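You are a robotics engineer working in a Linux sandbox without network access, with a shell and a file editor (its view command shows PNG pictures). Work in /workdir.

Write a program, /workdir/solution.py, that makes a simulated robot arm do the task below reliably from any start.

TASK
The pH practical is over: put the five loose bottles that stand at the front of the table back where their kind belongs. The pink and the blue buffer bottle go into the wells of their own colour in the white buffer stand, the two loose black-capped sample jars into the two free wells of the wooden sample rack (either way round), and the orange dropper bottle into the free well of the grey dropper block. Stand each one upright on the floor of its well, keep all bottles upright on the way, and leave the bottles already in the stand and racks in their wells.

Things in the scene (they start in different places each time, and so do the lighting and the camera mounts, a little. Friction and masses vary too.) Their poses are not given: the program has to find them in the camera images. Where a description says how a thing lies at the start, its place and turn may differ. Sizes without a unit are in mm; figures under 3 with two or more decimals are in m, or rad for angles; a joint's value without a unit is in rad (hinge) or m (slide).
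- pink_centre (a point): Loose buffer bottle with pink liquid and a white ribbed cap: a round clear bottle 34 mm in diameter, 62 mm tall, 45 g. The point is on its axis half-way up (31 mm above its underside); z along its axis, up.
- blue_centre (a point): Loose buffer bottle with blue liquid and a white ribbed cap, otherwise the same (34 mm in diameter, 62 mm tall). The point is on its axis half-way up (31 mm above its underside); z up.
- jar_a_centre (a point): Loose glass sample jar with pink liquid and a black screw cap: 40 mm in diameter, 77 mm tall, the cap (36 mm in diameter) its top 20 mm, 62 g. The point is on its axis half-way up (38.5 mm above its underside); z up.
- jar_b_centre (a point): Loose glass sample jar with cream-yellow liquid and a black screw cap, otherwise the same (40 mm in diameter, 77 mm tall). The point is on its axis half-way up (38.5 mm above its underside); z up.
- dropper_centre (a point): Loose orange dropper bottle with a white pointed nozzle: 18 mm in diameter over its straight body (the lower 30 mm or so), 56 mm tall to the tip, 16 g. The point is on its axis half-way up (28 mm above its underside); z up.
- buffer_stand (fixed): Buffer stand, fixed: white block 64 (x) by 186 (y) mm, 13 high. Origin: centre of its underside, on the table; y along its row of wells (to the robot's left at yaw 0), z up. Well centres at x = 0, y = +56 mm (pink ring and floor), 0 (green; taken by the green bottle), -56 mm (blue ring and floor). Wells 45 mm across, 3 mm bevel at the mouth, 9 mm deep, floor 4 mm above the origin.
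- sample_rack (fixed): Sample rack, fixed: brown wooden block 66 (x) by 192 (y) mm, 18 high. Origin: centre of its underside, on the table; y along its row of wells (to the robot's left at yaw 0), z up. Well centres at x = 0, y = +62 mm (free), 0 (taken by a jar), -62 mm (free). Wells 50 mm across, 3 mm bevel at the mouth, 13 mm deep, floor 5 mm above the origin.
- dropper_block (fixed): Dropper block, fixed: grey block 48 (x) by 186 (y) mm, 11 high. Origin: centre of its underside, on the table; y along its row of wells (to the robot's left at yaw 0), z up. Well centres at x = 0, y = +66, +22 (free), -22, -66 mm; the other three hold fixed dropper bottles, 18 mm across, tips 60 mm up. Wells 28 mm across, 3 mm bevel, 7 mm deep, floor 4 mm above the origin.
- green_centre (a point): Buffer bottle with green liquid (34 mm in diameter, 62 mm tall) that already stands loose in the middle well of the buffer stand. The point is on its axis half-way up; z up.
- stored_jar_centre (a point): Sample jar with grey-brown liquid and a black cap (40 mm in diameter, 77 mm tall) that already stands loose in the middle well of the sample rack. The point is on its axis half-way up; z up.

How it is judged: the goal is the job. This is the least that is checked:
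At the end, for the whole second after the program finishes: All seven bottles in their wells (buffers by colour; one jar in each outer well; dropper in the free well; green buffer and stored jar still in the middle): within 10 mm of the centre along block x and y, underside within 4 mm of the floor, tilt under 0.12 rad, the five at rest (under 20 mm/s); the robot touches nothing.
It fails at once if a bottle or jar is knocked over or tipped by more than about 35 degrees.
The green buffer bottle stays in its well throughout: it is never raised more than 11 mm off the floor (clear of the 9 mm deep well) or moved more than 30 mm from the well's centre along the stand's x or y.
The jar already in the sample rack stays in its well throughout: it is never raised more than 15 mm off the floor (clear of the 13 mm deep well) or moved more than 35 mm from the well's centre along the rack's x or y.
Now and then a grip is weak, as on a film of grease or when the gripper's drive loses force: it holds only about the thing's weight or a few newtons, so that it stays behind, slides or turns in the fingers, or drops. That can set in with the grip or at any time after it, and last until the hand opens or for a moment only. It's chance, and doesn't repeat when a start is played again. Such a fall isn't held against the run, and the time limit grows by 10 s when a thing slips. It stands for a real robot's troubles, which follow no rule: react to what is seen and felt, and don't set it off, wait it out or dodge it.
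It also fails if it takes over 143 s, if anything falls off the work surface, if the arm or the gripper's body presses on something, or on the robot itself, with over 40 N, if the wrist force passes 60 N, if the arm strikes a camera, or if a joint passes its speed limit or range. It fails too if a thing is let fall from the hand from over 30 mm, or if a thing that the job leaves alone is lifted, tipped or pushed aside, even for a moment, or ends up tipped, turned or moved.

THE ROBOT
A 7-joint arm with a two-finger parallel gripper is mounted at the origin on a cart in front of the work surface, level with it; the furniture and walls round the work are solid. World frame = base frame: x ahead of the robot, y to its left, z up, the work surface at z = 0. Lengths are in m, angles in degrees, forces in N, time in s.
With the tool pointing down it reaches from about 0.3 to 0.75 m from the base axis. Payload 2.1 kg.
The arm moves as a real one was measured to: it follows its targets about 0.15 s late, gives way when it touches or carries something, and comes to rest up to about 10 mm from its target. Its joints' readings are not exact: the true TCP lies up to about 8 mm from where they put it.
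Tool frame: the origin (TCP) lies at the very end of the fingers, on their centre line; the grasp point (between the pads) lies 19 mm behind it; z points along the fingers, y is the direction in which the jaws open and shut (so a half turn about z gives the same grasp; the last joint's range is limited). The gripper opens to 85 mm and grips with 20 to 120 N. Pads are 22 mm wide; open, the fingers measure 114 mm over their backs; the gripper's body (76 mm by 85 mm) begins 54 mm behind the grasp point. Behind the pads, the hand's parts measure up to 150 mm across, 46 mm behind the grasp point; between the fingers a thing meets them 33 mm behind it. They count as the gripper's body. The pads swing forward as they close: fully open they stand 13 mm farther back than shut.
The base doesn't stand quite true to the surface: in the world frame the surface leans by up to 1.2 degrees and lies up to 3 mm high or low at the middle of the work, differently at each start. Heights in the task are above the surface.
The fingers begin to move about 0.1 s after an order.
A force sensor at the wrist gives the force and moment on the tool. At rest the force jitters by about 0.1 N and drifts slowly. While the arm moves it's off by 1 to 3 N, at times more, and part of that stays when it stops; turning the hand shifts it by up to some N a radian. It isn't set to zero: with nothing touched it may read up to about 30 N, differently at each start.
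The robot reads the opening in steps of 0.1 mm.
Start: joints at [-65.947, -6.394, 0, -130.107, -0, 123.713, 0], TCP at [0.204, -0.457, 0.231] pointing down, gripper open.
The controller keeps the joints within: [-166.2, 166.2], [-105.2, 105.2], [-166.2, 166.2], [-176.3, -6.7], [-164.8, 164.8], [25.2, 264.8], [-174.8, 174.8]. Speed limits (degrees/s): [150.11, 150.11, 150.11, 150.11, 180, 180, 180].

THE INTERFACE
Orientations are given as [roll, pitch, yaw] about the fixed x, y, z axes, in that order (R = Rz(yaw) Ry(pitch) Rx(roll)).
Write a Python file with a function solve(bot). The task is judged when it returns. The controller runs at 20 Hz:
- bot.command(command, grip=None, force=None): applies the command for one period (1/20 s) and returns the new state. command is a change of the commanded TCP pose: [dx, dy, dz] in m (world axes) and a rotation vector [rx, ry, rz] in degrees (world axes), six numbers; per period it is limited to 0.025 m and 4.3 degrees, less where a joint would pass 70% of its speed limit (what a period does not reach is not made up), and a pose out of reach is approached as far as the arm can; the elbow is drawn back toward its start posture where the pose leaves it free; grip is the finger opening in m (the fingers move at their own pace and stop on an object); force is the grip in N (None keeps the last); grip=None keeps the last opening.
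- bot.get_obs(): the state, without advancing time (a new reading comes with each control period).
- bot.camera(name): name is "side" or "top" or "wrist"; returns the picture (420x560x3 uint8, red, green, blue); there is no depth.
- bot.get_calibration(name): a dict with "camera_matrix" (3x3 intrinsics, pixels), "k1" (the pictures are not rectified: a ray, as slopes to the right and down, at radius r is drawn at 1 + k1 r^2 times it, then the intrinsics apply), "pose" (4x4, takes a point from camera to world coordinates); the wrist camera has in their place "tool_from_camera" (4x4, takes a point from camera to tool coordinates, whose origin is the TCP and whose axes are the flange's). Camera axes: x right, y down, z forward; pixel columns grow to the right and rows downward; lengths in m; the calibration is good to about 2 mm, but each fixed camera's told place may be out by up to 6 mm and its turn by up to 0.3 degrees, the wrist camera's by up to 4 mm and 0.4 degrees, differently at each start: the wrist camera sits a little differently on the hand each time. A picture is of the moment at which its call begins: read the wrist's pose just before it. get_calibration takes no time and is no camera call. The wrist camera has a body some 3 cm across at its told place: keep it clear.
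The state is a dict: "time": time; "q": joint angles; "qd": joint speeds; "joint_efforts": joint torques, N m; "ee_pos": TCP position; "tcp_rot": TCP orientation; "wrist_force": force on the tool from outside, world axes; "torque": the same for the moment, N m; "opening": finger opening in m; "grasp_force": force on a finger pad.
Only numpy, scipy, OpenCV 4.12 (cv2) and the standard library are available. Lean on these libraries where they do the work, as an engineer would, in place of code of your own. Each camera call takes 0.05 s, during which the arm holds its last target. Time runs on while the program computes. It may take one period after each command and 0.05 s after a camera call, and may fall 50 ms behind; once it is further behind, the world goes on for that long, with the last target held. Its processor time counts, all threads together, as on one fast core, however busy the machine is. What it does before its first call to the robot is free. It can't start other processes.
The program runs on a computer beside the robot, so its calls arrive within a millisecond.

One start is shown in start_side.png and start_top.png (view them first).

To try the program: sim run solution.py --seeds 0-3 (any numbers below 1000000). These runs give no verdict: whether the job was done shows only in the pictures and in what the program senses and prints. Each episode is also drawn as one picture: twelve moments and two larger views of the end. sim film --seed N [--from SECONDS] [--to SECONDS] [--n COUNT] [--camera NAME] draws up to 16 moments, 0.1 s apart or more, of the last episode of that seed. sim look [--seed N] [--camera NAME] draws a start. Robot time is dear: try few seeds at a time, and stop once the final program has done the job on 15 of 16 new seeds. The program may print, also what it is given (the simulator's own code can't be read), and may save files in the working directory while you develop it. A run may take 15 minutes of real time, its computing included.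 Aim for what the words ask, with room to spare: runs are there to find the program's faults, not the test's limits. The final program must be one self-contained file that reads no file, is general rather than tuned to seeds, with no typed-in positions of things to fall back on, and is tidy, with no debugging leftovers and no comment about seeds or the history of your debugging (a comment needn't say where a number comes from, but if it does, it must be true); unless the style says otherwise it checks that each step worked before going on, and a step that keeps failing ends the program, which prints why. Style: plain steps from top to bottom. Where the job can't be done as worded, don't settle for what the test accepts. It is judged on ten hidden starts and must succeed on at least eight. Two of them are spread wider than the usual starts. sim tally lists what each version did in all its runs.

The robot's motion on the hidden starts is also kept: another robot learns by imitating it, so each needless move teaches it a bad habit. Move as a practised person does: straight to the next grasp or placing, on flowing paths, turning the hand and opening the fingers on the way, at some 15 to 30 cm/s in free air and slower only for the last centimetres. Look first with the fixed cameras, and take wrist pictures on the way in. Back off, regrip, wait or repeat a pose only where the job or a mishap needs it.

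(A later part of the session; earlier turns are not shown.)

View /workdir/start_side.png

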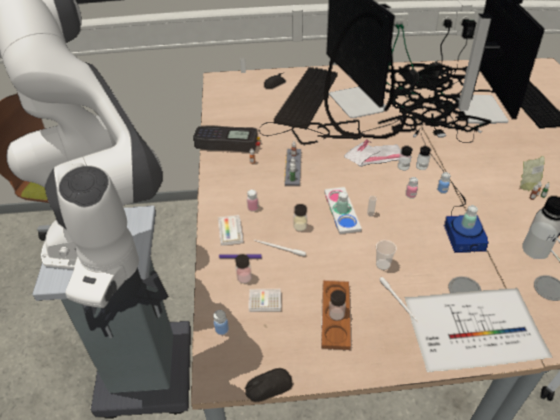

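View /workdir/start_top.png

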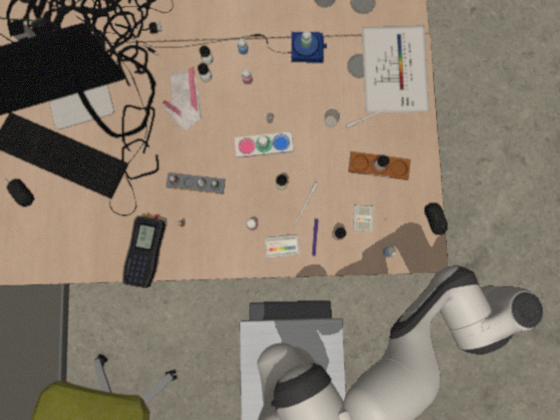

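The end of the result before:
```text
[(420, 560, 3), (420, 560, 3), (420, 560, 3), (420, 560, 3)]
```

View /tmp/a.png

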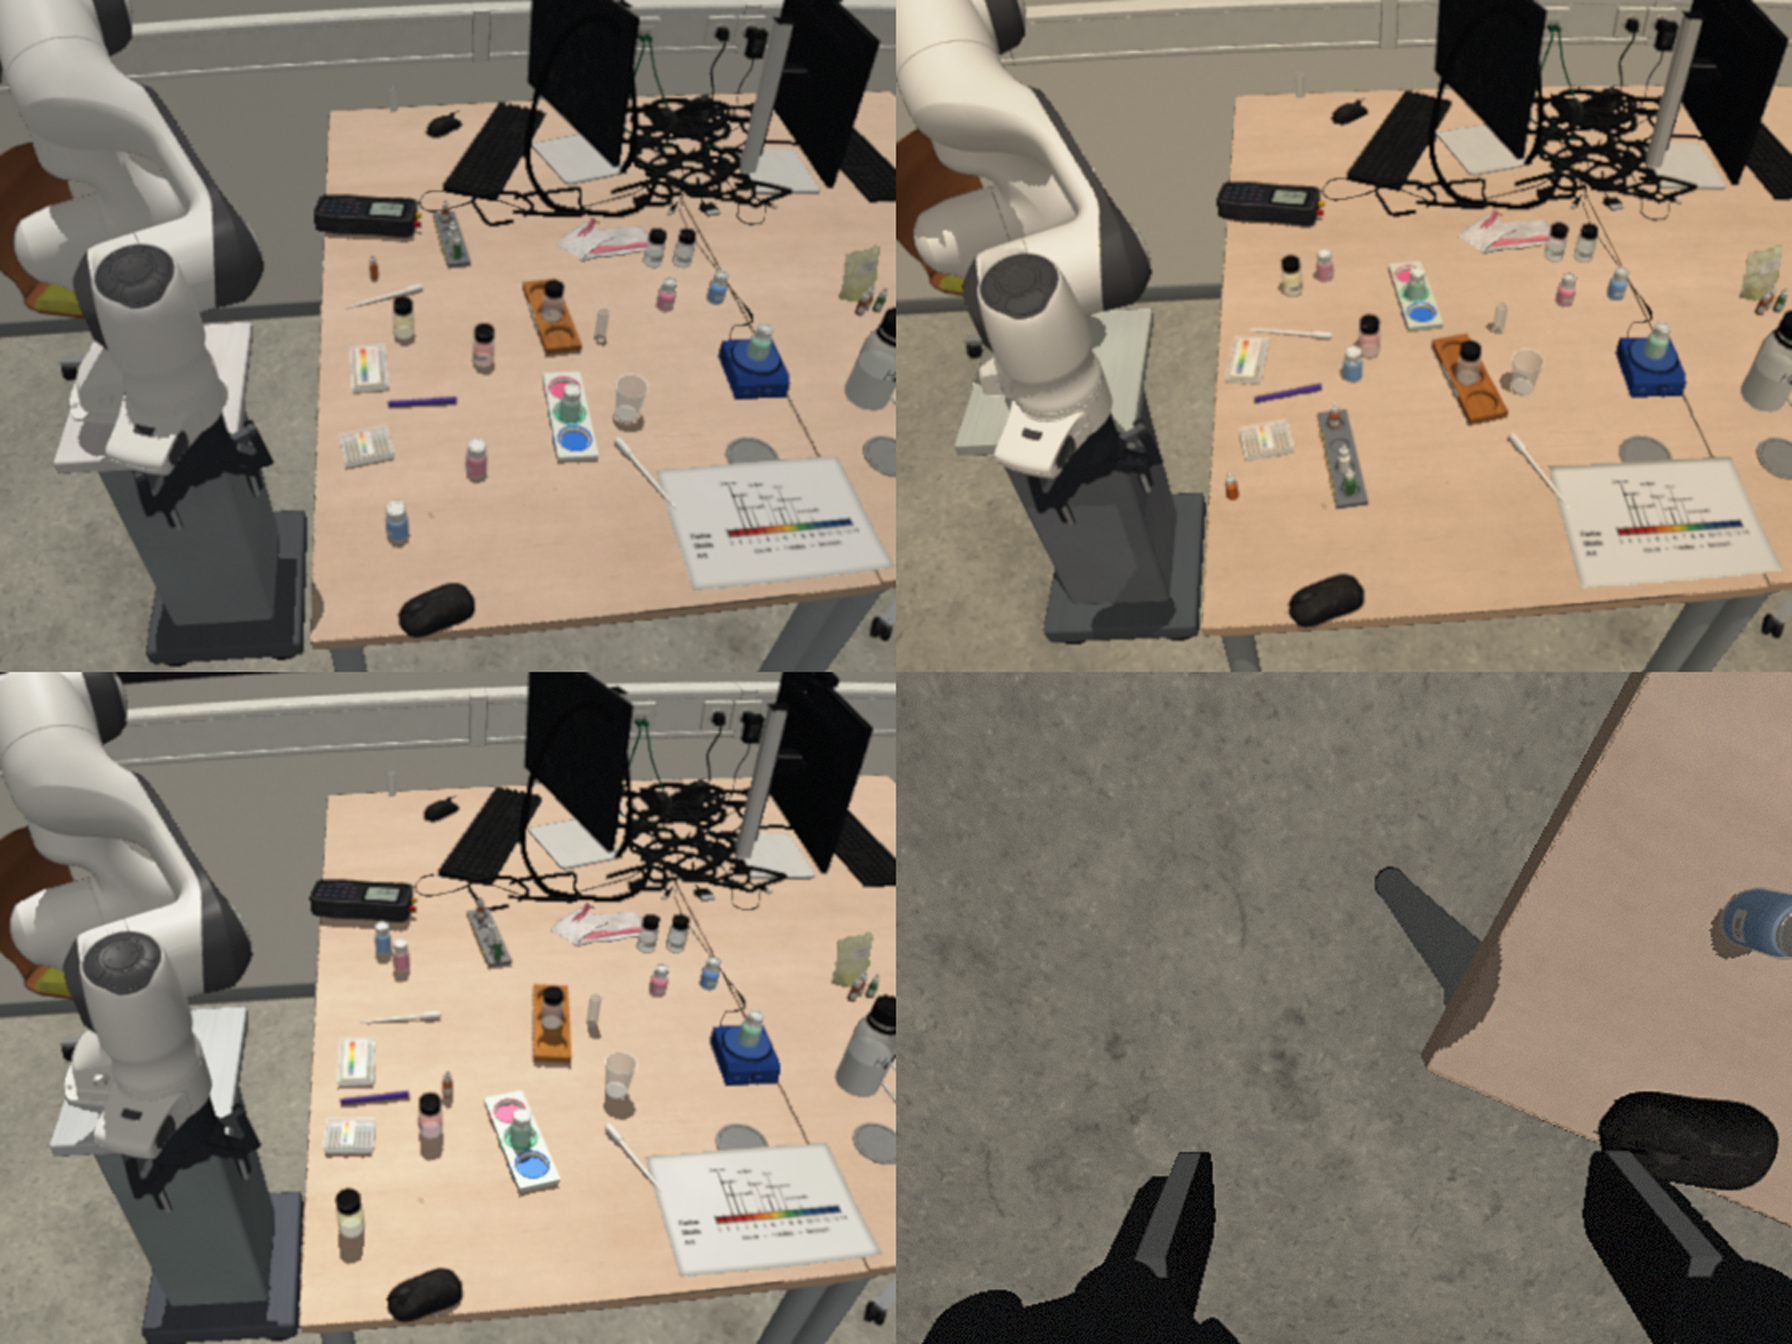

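```bash
cd /workdir; mkdir -p dev/data; cat > dev/grab.py <<'E'
import numpy as np, pickle, os, time
def solve(bot):
    d={'obs':bot.get_obs()}
    for n in ('side','top','wrist'):
        d[n]=bot.camera(n); d['cal_'+n]=bot.get_calibration(n)
    k=len([f for f in os.listdir('/workdir/dev/data') if f.startswith('start')])
    pickle.dump(d,open(f'/workdir/dev/data/start_{abs(hash(d["cal_top"]["pose"][0][3]))%10**8}.pk','wb'))
    np.set_printoptions(precision=4,suppress=True)
    print(abs(hash(d["cal_top"]["pose"][0][3]))%10**8, os.getcwd())
    print({k:v for k,v in d.items() if k.startswith('cal') or k=='obs'})
E
time sim run dev/grab.py --seeds 0-1; ls dev/data pics
```

```text
seed 0: ran (1.45 s)
  peaks (forces smoothed over 0.04 s; joint_speed as a share of its limit): {'wrist_N': 0.06, 'joint_speed': 0.0}
  printed:
    72425728 /workdir
    {'obs': {'time': 0.0, 'q': array([ -65.9488,   -6.4334,    0.0027, -130.1556,   -0.    ,  123.7026,
              0.0026]), 'qd': array([-0.0995, -0.0108, -0.0647,  0.0344,  0.0485,  0.1524,  0.0117]), 'joint_efforts': array([ -0.1263, -26.4623,  -0.2112,  23.0081,   0.6639,   2.4436,
            -0.0134]), 'ee_pos': array([ 0.2037, -0.4563,  0.2313]), 'tcp_rot': array([179.9997,   0.0195, -65.9488]), 'wrist_force': array([  3.7639,   7.3184, -12.2638]), 'torque': array([ 0.2221, -0.0105,  0.0599]), 'grasp_force': 0.0, 'opening': 0.085386}, 'cal_side': {'camera_matrix': array([[511.0186,   0.    , 276.9651],
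           [  0.    , 511.0186, 216.1347],
           [  0.    ,   0.    ,   1.    ]]), 'k1': -0.11564606474969384, 'pose': array([[ 0.9961, -0.0719,  0.0503,  0.4276],
           [-0.0855, -0.6684,  0.7389, -1.0313],
           [-0.0195, -0.7404, -0.6719,  0.9906],
           [ 0.    ,  0.    ,  0.    ,  1.    ]])}, 'cal_top': {'camera_matrix': array([[493.3627,   0.    , 283.6797],
           [  0.    , 493.3627, 199.8523],
           [  0.    ,   0.    ,   1.    ]]), 'k1': -0.013897308094479463, 'pose': array([[ 0.0026, -0.9907,  0.1363,  0.3107],
           [-1.    , -0.0013,  0.0095,  0.0011],
           [-0.0092, -0.1363, -0.9906,  1.562 ],
           [ 0.    ,  0.    ,  0.    ,  1.    ]])}, 'cal_wrist': {'camera_matrix': array([[402.1095,   0.    , 267.7463],
           [  0.    , 402.1095, 214.1184],
           [  0.    ,   0.    ,   1.    ]]), 'k1': 0.033456985716170055, 'tool_from_camera': array([[ 0.    ,  0.947 ,  0.3213, -0.0834],
           [-1.    ,  0.    , -0.    ,  0.0166],
           [-0.    , -0.3213,  0.947 , -0.142 ],
           [ 0.    ,  0.    ,  0.    ,  1.    ]])}}
seed 1: ran (1.45 s)
  peaks (forces smoothed over 0.04 s; joint_speed as a share of its limit): {'wrist_N': 0.06, 'joint_speed': 0.0}
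  printed:
    23644544 /workdir
    {'obs': {'time': 0.0, 'q': array([ -65.9471,   -6.4319,    0.0003, -130.1573,    0.0005,  123.7072,
             -0.0007]), 'qd': array([-0.0833, -0.0085,  0.0986,  0.0653,  0.0606,  0.0579,  0.0238]), 'joint_efforts': array([  0.4086, -26.5596,   0.3819,  22.9869,   0.6844,   2.4401,
            -0.014 ]), 'ee_pos': array([ 0.2037, -0.4563,  0.2312]), 'tcp_rot': array([-179.9996,    0.0182,  -65.9464]), 'wrist_force': array([ 1.1131, -6.9168, -3.1608]), 'torque': array([ 0.0186, -0.0069,  0.0042]), 'grasp_force': 0.0, 'opening': 0.085386}, 'cal_side': {'camera_matrix': array([[511.0186,   0.    , 276.9651],
           [  0.    , 511.0186, 216.1347],
           [  0.    ,   0.    ,   1.    ]]), 'k1': -0.11564606474969384, 'pose': array([[ 0.9977, -0.0624,  0.0274,  0.4617],
           [-0.0633, -0.7   ,  0.7114, -1.0141],
           [-0.0252, -0.7114, -0.7023,  1.0243],
           [ 0.    ,  0.    ,  0.    ,  1.    ]])}, 'cal_top': {'camera_matrix': array([[493.3627,   0.    , 283.6797],
           [  0.    , 493.3627, 199.8523],
           [  0.    ,   0.    ,   1.    ]]), 'k1': -0.013897308094479463, 'pose': array([[-0.0191, -0.9949,  0.099 ,  0.3357],
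           [-0.9998,  0.0186, -0.0064,  0.0095],
           [ 0.0045, -0.0991, -0.9951,  1.5576],
           [ 0.    ,  0.    ,  0.    ,  1.    ]])}, 'cal_wrist': {'camera_matrix': array([[402.1095,   0.    , 267.7463],
           [  0.    , 402.1095, 214.1184],
           [  0.    ,   0.    ,   1.    ]]), 'k1': 0.033456985716170055, 'tool_from_camera': array([[ 0.    ,  0.947 ,  0.3213, -0.0834],
           [-1.    ,  0.    , -0.    ,  0.0166],
           [-0.    , -0.3213,  0.947 , -0.142 ],
           [ 0.    ,  0.    ,  0.    ,  1.    ]])}}
2 run
dev/data:
start_23644544.pk
start_72425728.pk

pics:
look_1.png
look_2.png
look_3.png
look_4.png

real	0m11.661s
user	0m0.050s
sys	0m0.037s
```

```bash
cd /workdir; mv dev/data/start_72425728.pk dev/data/s0.pk; mv dev/data/start_23644544.pk dev/data/s1.pk; sed -i '/print({k/d' dev/grab.py; sim run dev/grab.py --seeds 2-23 > /tmp/o.txt; python3 - <<'E'
import re,os
t=open('/tmp/o.txt').read()
for s,h in re.findall(r'seed (\d+):.*?printed:\s+(\d+)',t,re.S):
    os.rename(f'/workdir/dev/data/start_{h}.pk',f'/workdir/dev/data/s{s}.pk')
E
ls dev/data; tail -5 /tmp/o.txt
cat > dev/common.py <<'E'
import pickle,numpy as np,cv2
def load(s): return pickle.load(open(f'/workdir/dev/data/s{s}.pk','rb'))
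def proj(cal,P,pose=None):
    T=cal['pose'] if pose is None else pose
    c=(P-T[:3,3])@T[:3,:3]; s=c[...,:2]/c[...,2:]
    s=s*(1+cal['k1']*(s**2).sum(-1,keepdims=True)); K=cal['camera_matrix']
    return s*[K[0,0],K[1,1]]+K[:2,2]
def ortho(d,n,z=0,res=.002):
    xs=np.arange(.85,.2,-res); ys=np.arange(.5,-.5,-res)
    X,Y=np.meshgrid(xs,ys,indexing='ij'); uv=proj(d['cal_'+n],np.dstack([X,Y,0*X+z])).astype('f4')
    return cv2.remap(d[n],uv[...,0],uv[...,1],cv2.INTER_CUBIC)
E
cd dev; python3 -c "
from common import *
for k in range(2):
    ims=[ortho(load(s),'top') for s in range(12*k,12*k+12)]
    cv2.imwrite(f'/tmp/a{k}.png',np.vstack([np.hstack(ims[i:i+3]) for i in range(0,12,3)])[...,::-1])
"
```

View /tmp/a0.png

View /tmp/a1.png

```text
s0.pk
s1.pk
s10.pk
s11.pk
s12.pk
s13.pk
s14.pk
s15.pk
s16.pk
s17.pk
s18.pk
s19.pk
s2.pk
s20.pk
s21.pk
s22.pk
s23.pk
s3.pk
s4.pk
s5.pk
s6.pk
s7.pk
s8.pk
s9.pk
seed 23: ran (1.45 s)
  peaks (forces smoothed over 0.04 s; joint_speed as a share of its limit): {'wrist_N': 0.06, 'joint_speed': 0.0}
  printed:
    10764416 /workdir
22 run
```

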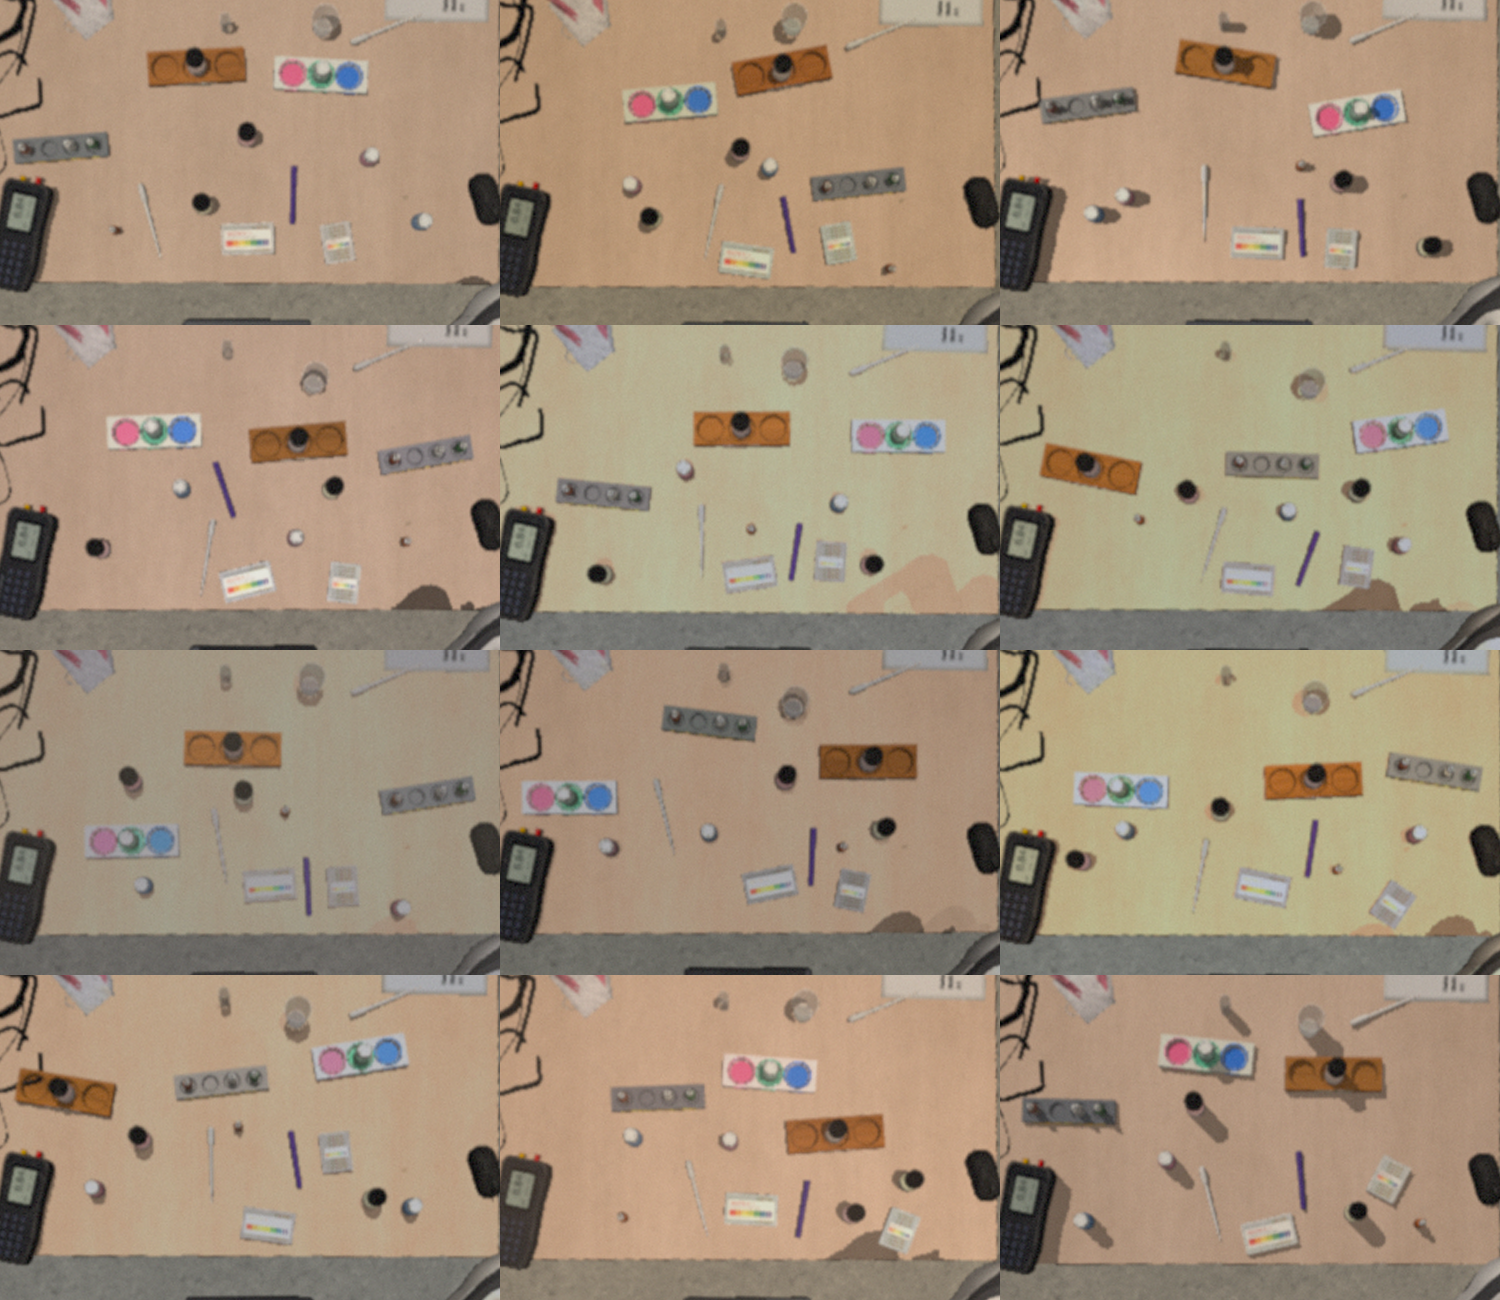

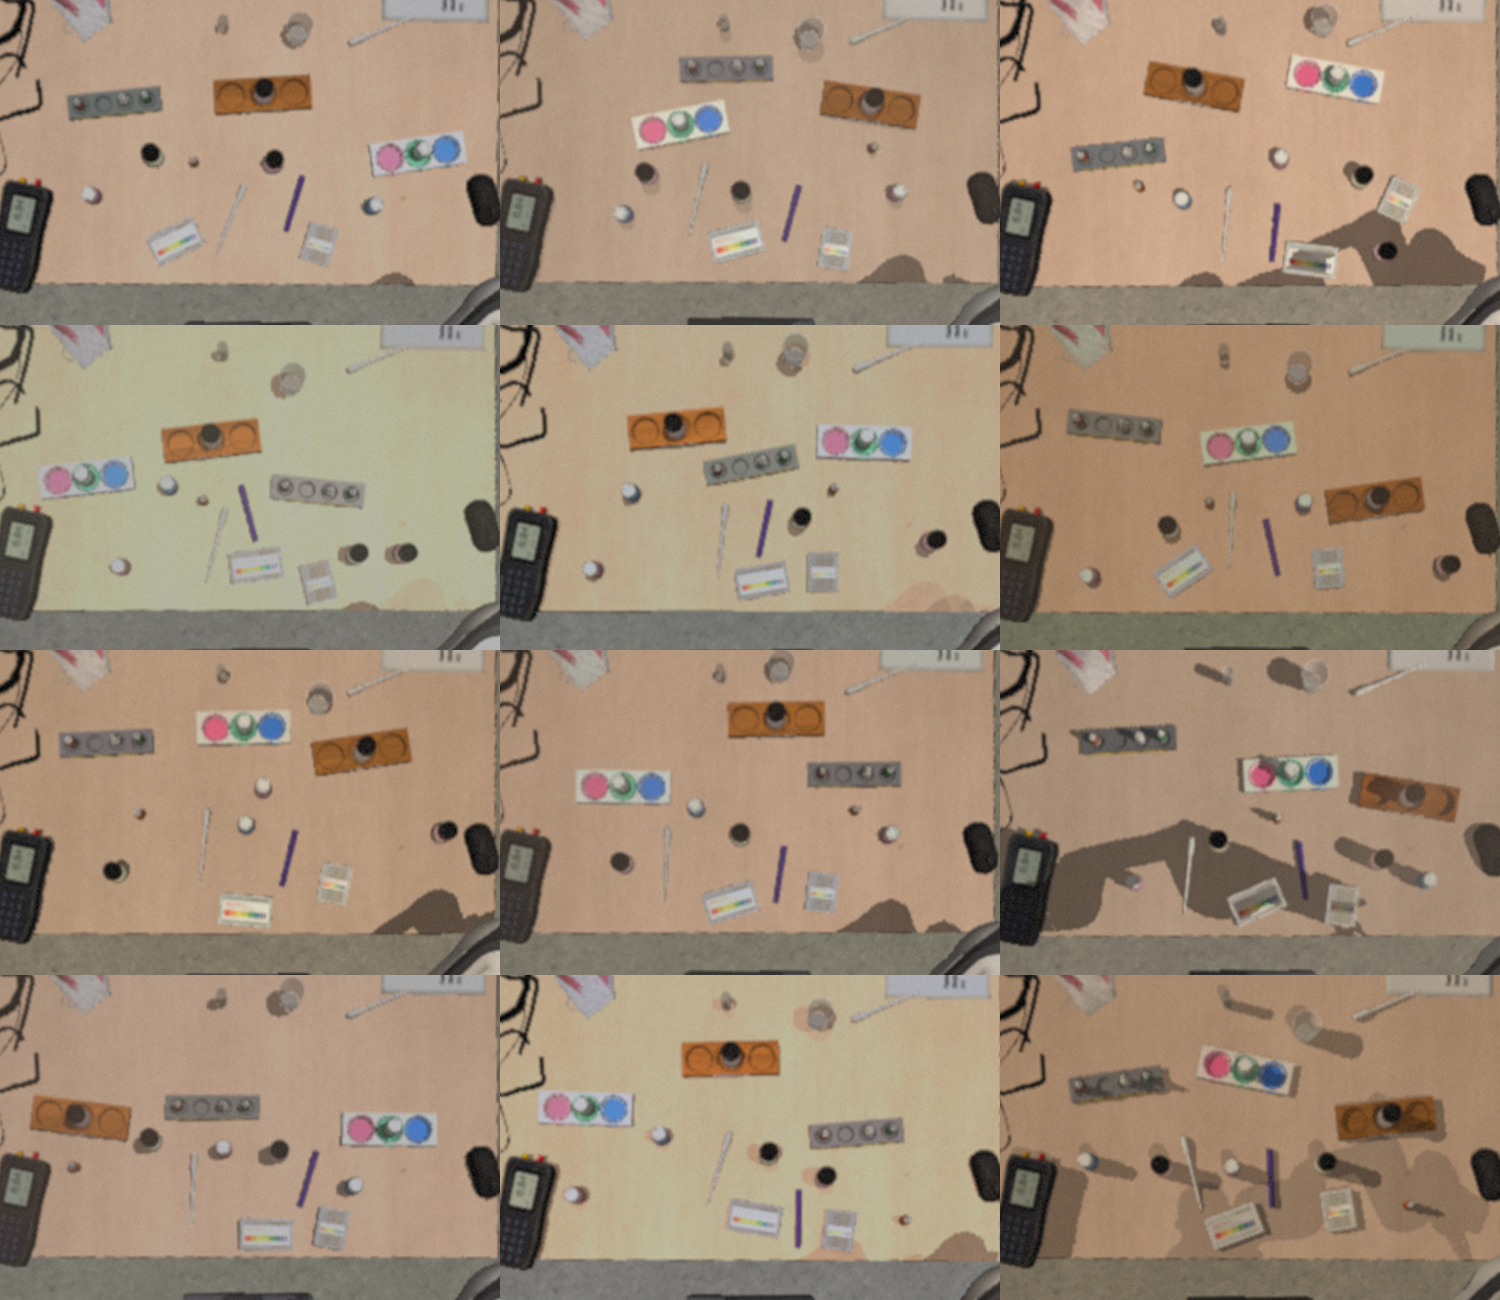

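```bash
cd /workdir/dev; python3 -c "
from common import *
for k in range(2):
    ims=[cv2.resize(load(s)['side'][115:375,180:420],None,fx=2,fy=2,interpolation=cv2.INTER_CUBIC) for s in range(12*k,12*k+12)]
    cv2.imwrite(f'/tmp/a{k}.png',np.vstack([np.hstack(ims[i:i+4]) for i in range(0,12,4)])[...,::-1])
"
```

View /tmp/a0.png

View /tmp/a1.png

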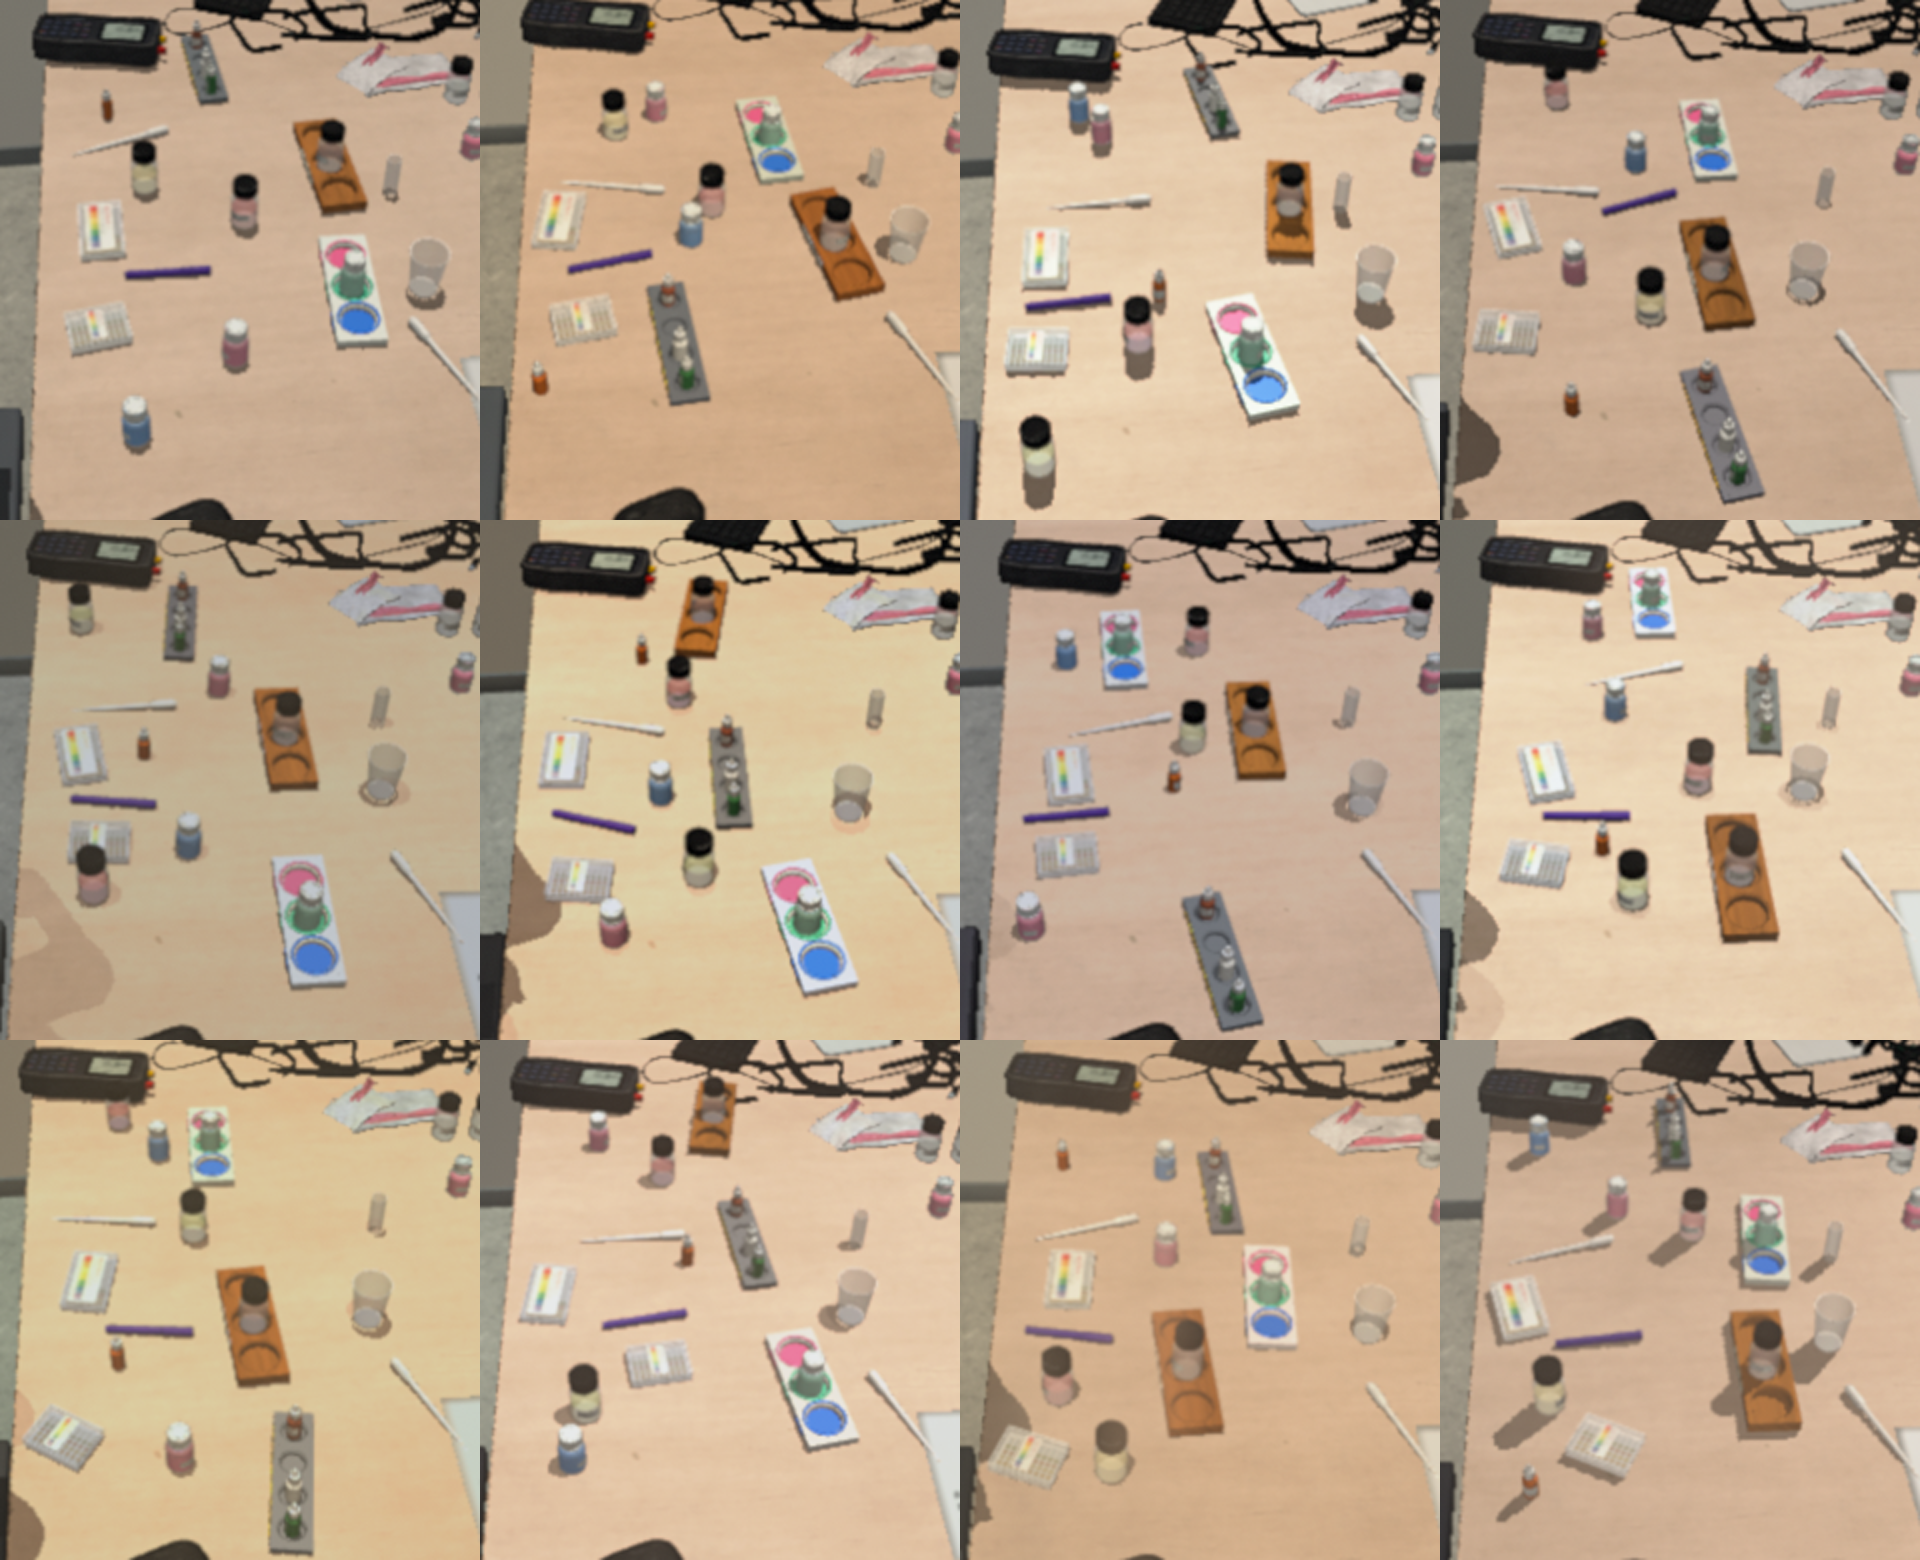

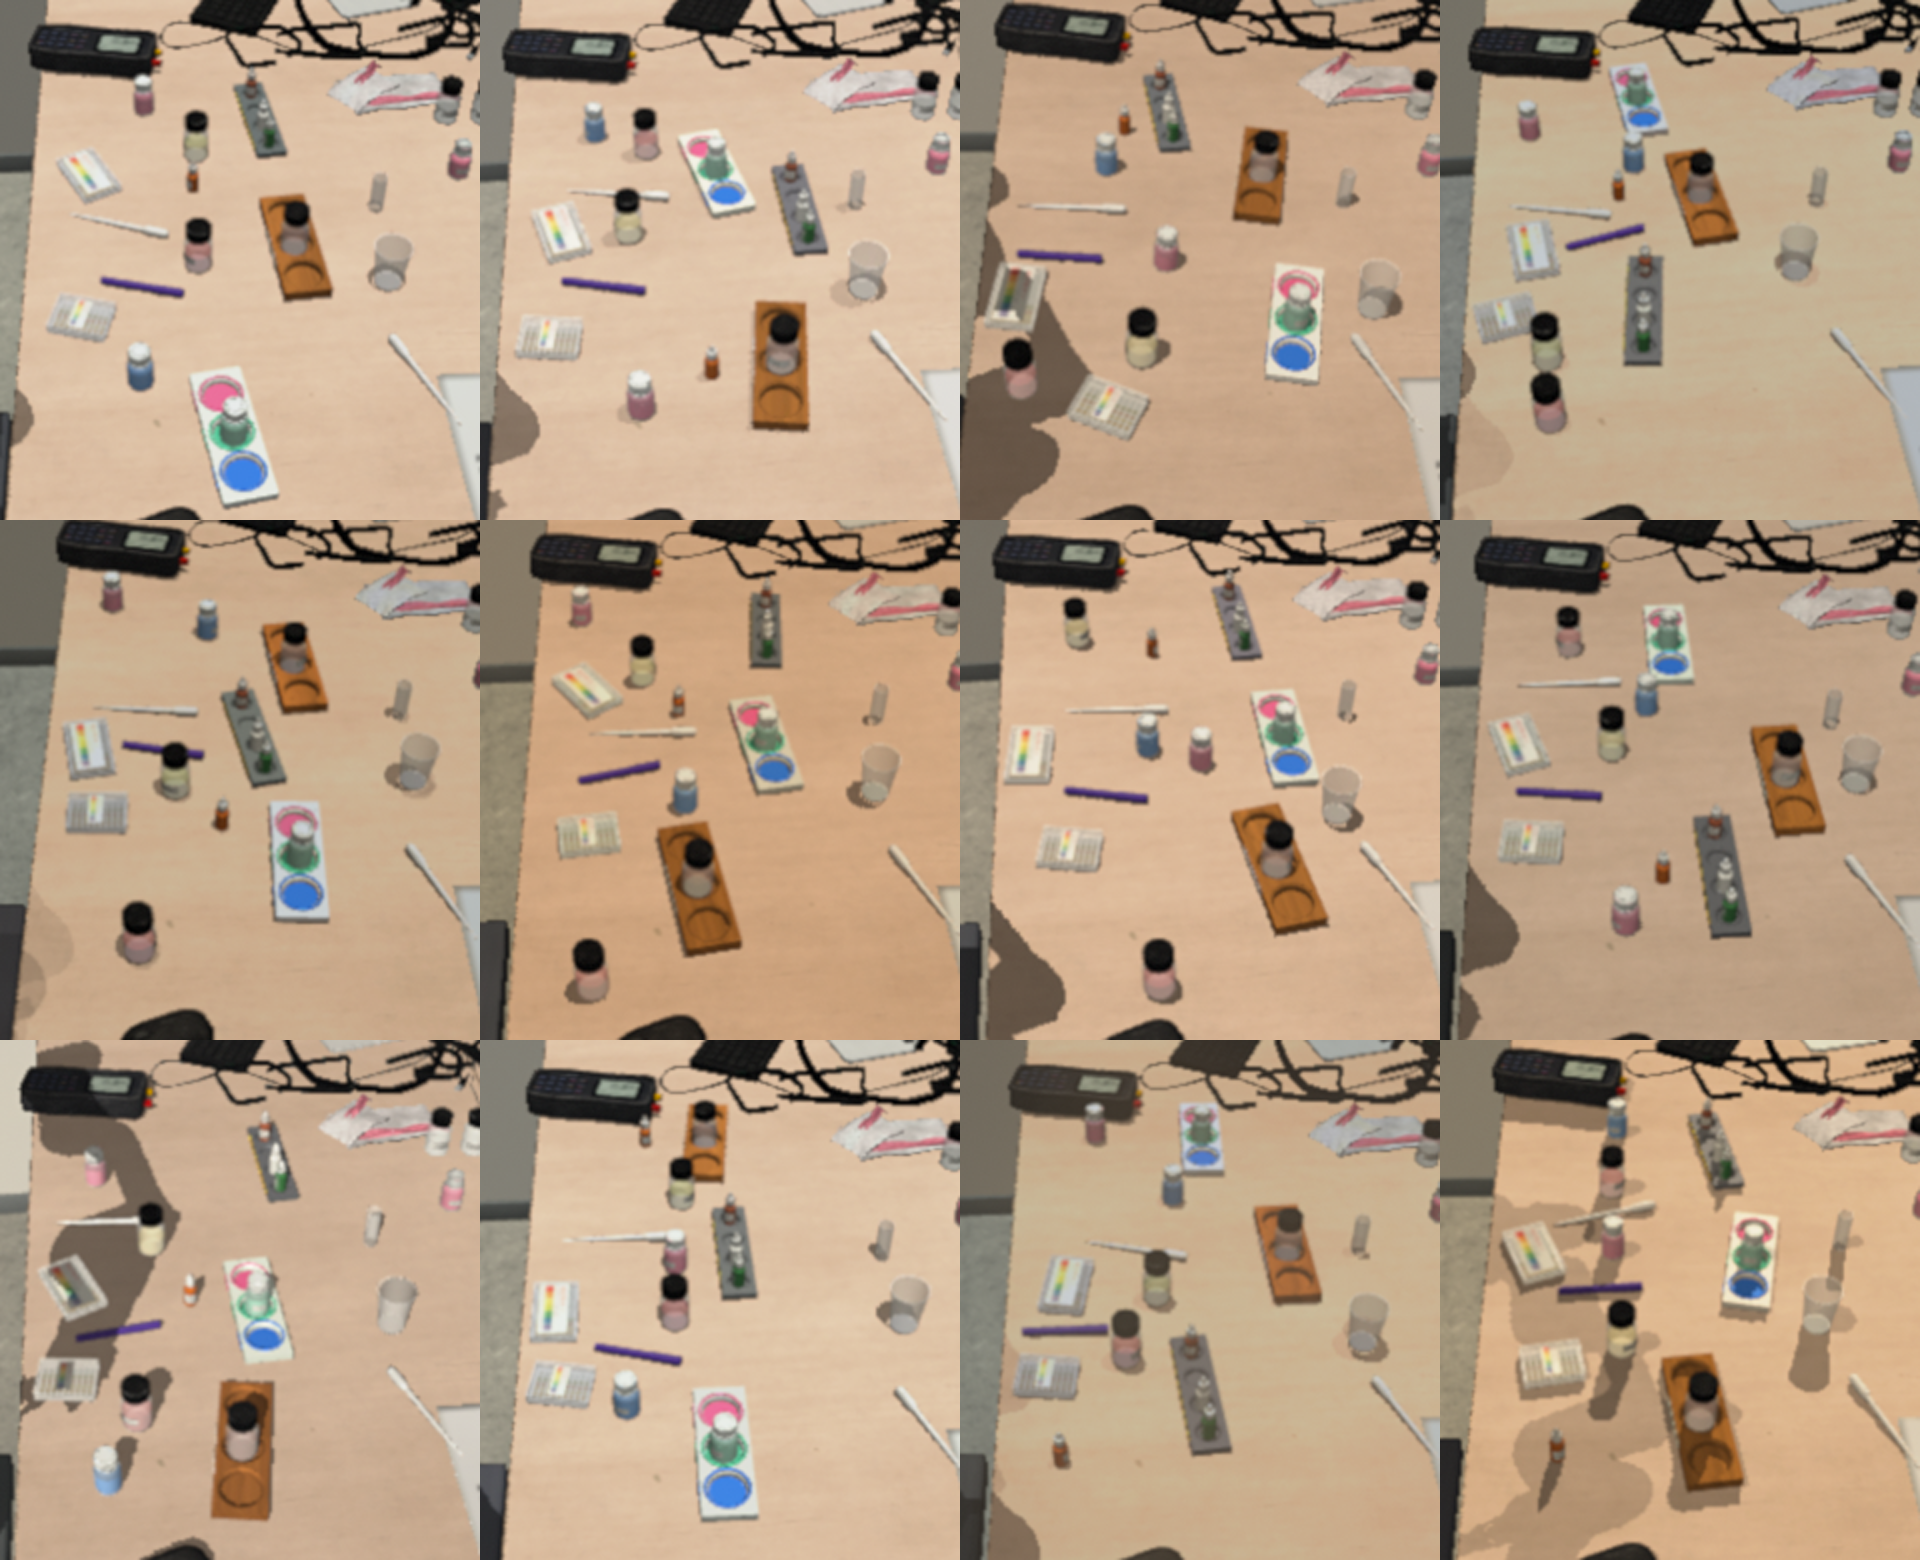

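```bash
cd /workdir/dev; cat > f.py <<'E'
from common import *
def feat(im):
    L=np.log(im.astype('f4')+8); L-=np.median(L.reshape(-1,3),0)
    return L[...,2]-L[...,0], L[...,1]-(L[...,0]+L[...,2])/2, L.mean(-1)
rows=[]
for s in (0,6,15,20,23,17):
    d=load(s); r=[]
    for n in ('top','side'):
        u,v,l=feat(ortho(d,n,0.03,.003))
        r+= [np.clip(128+u*200,0,255),np.clip(128+v*500,0,255),np.clip(170+l*100,0,255)]
    rows.append(np.hstack(r))
cv2.imwrite('/tmp/a0.png',np.vstack(rows).astype('u1'))
ims=[load(s)['wrist'] for s in (0,3,4,6,15,20)]
cv2.imwrite('/tmp/a1.png',np.vstack([np.hstack(ims[:3]),np.hstack(ims[3:])])[...,::-1])
print(set(load(s)['cal_wrist']['tool_from_camera'].tobytes() for s in range(24)).__len__())
E
python3 f.py
```

View /tmp/a0.png

View /tmp/a1.png

```text
24
```

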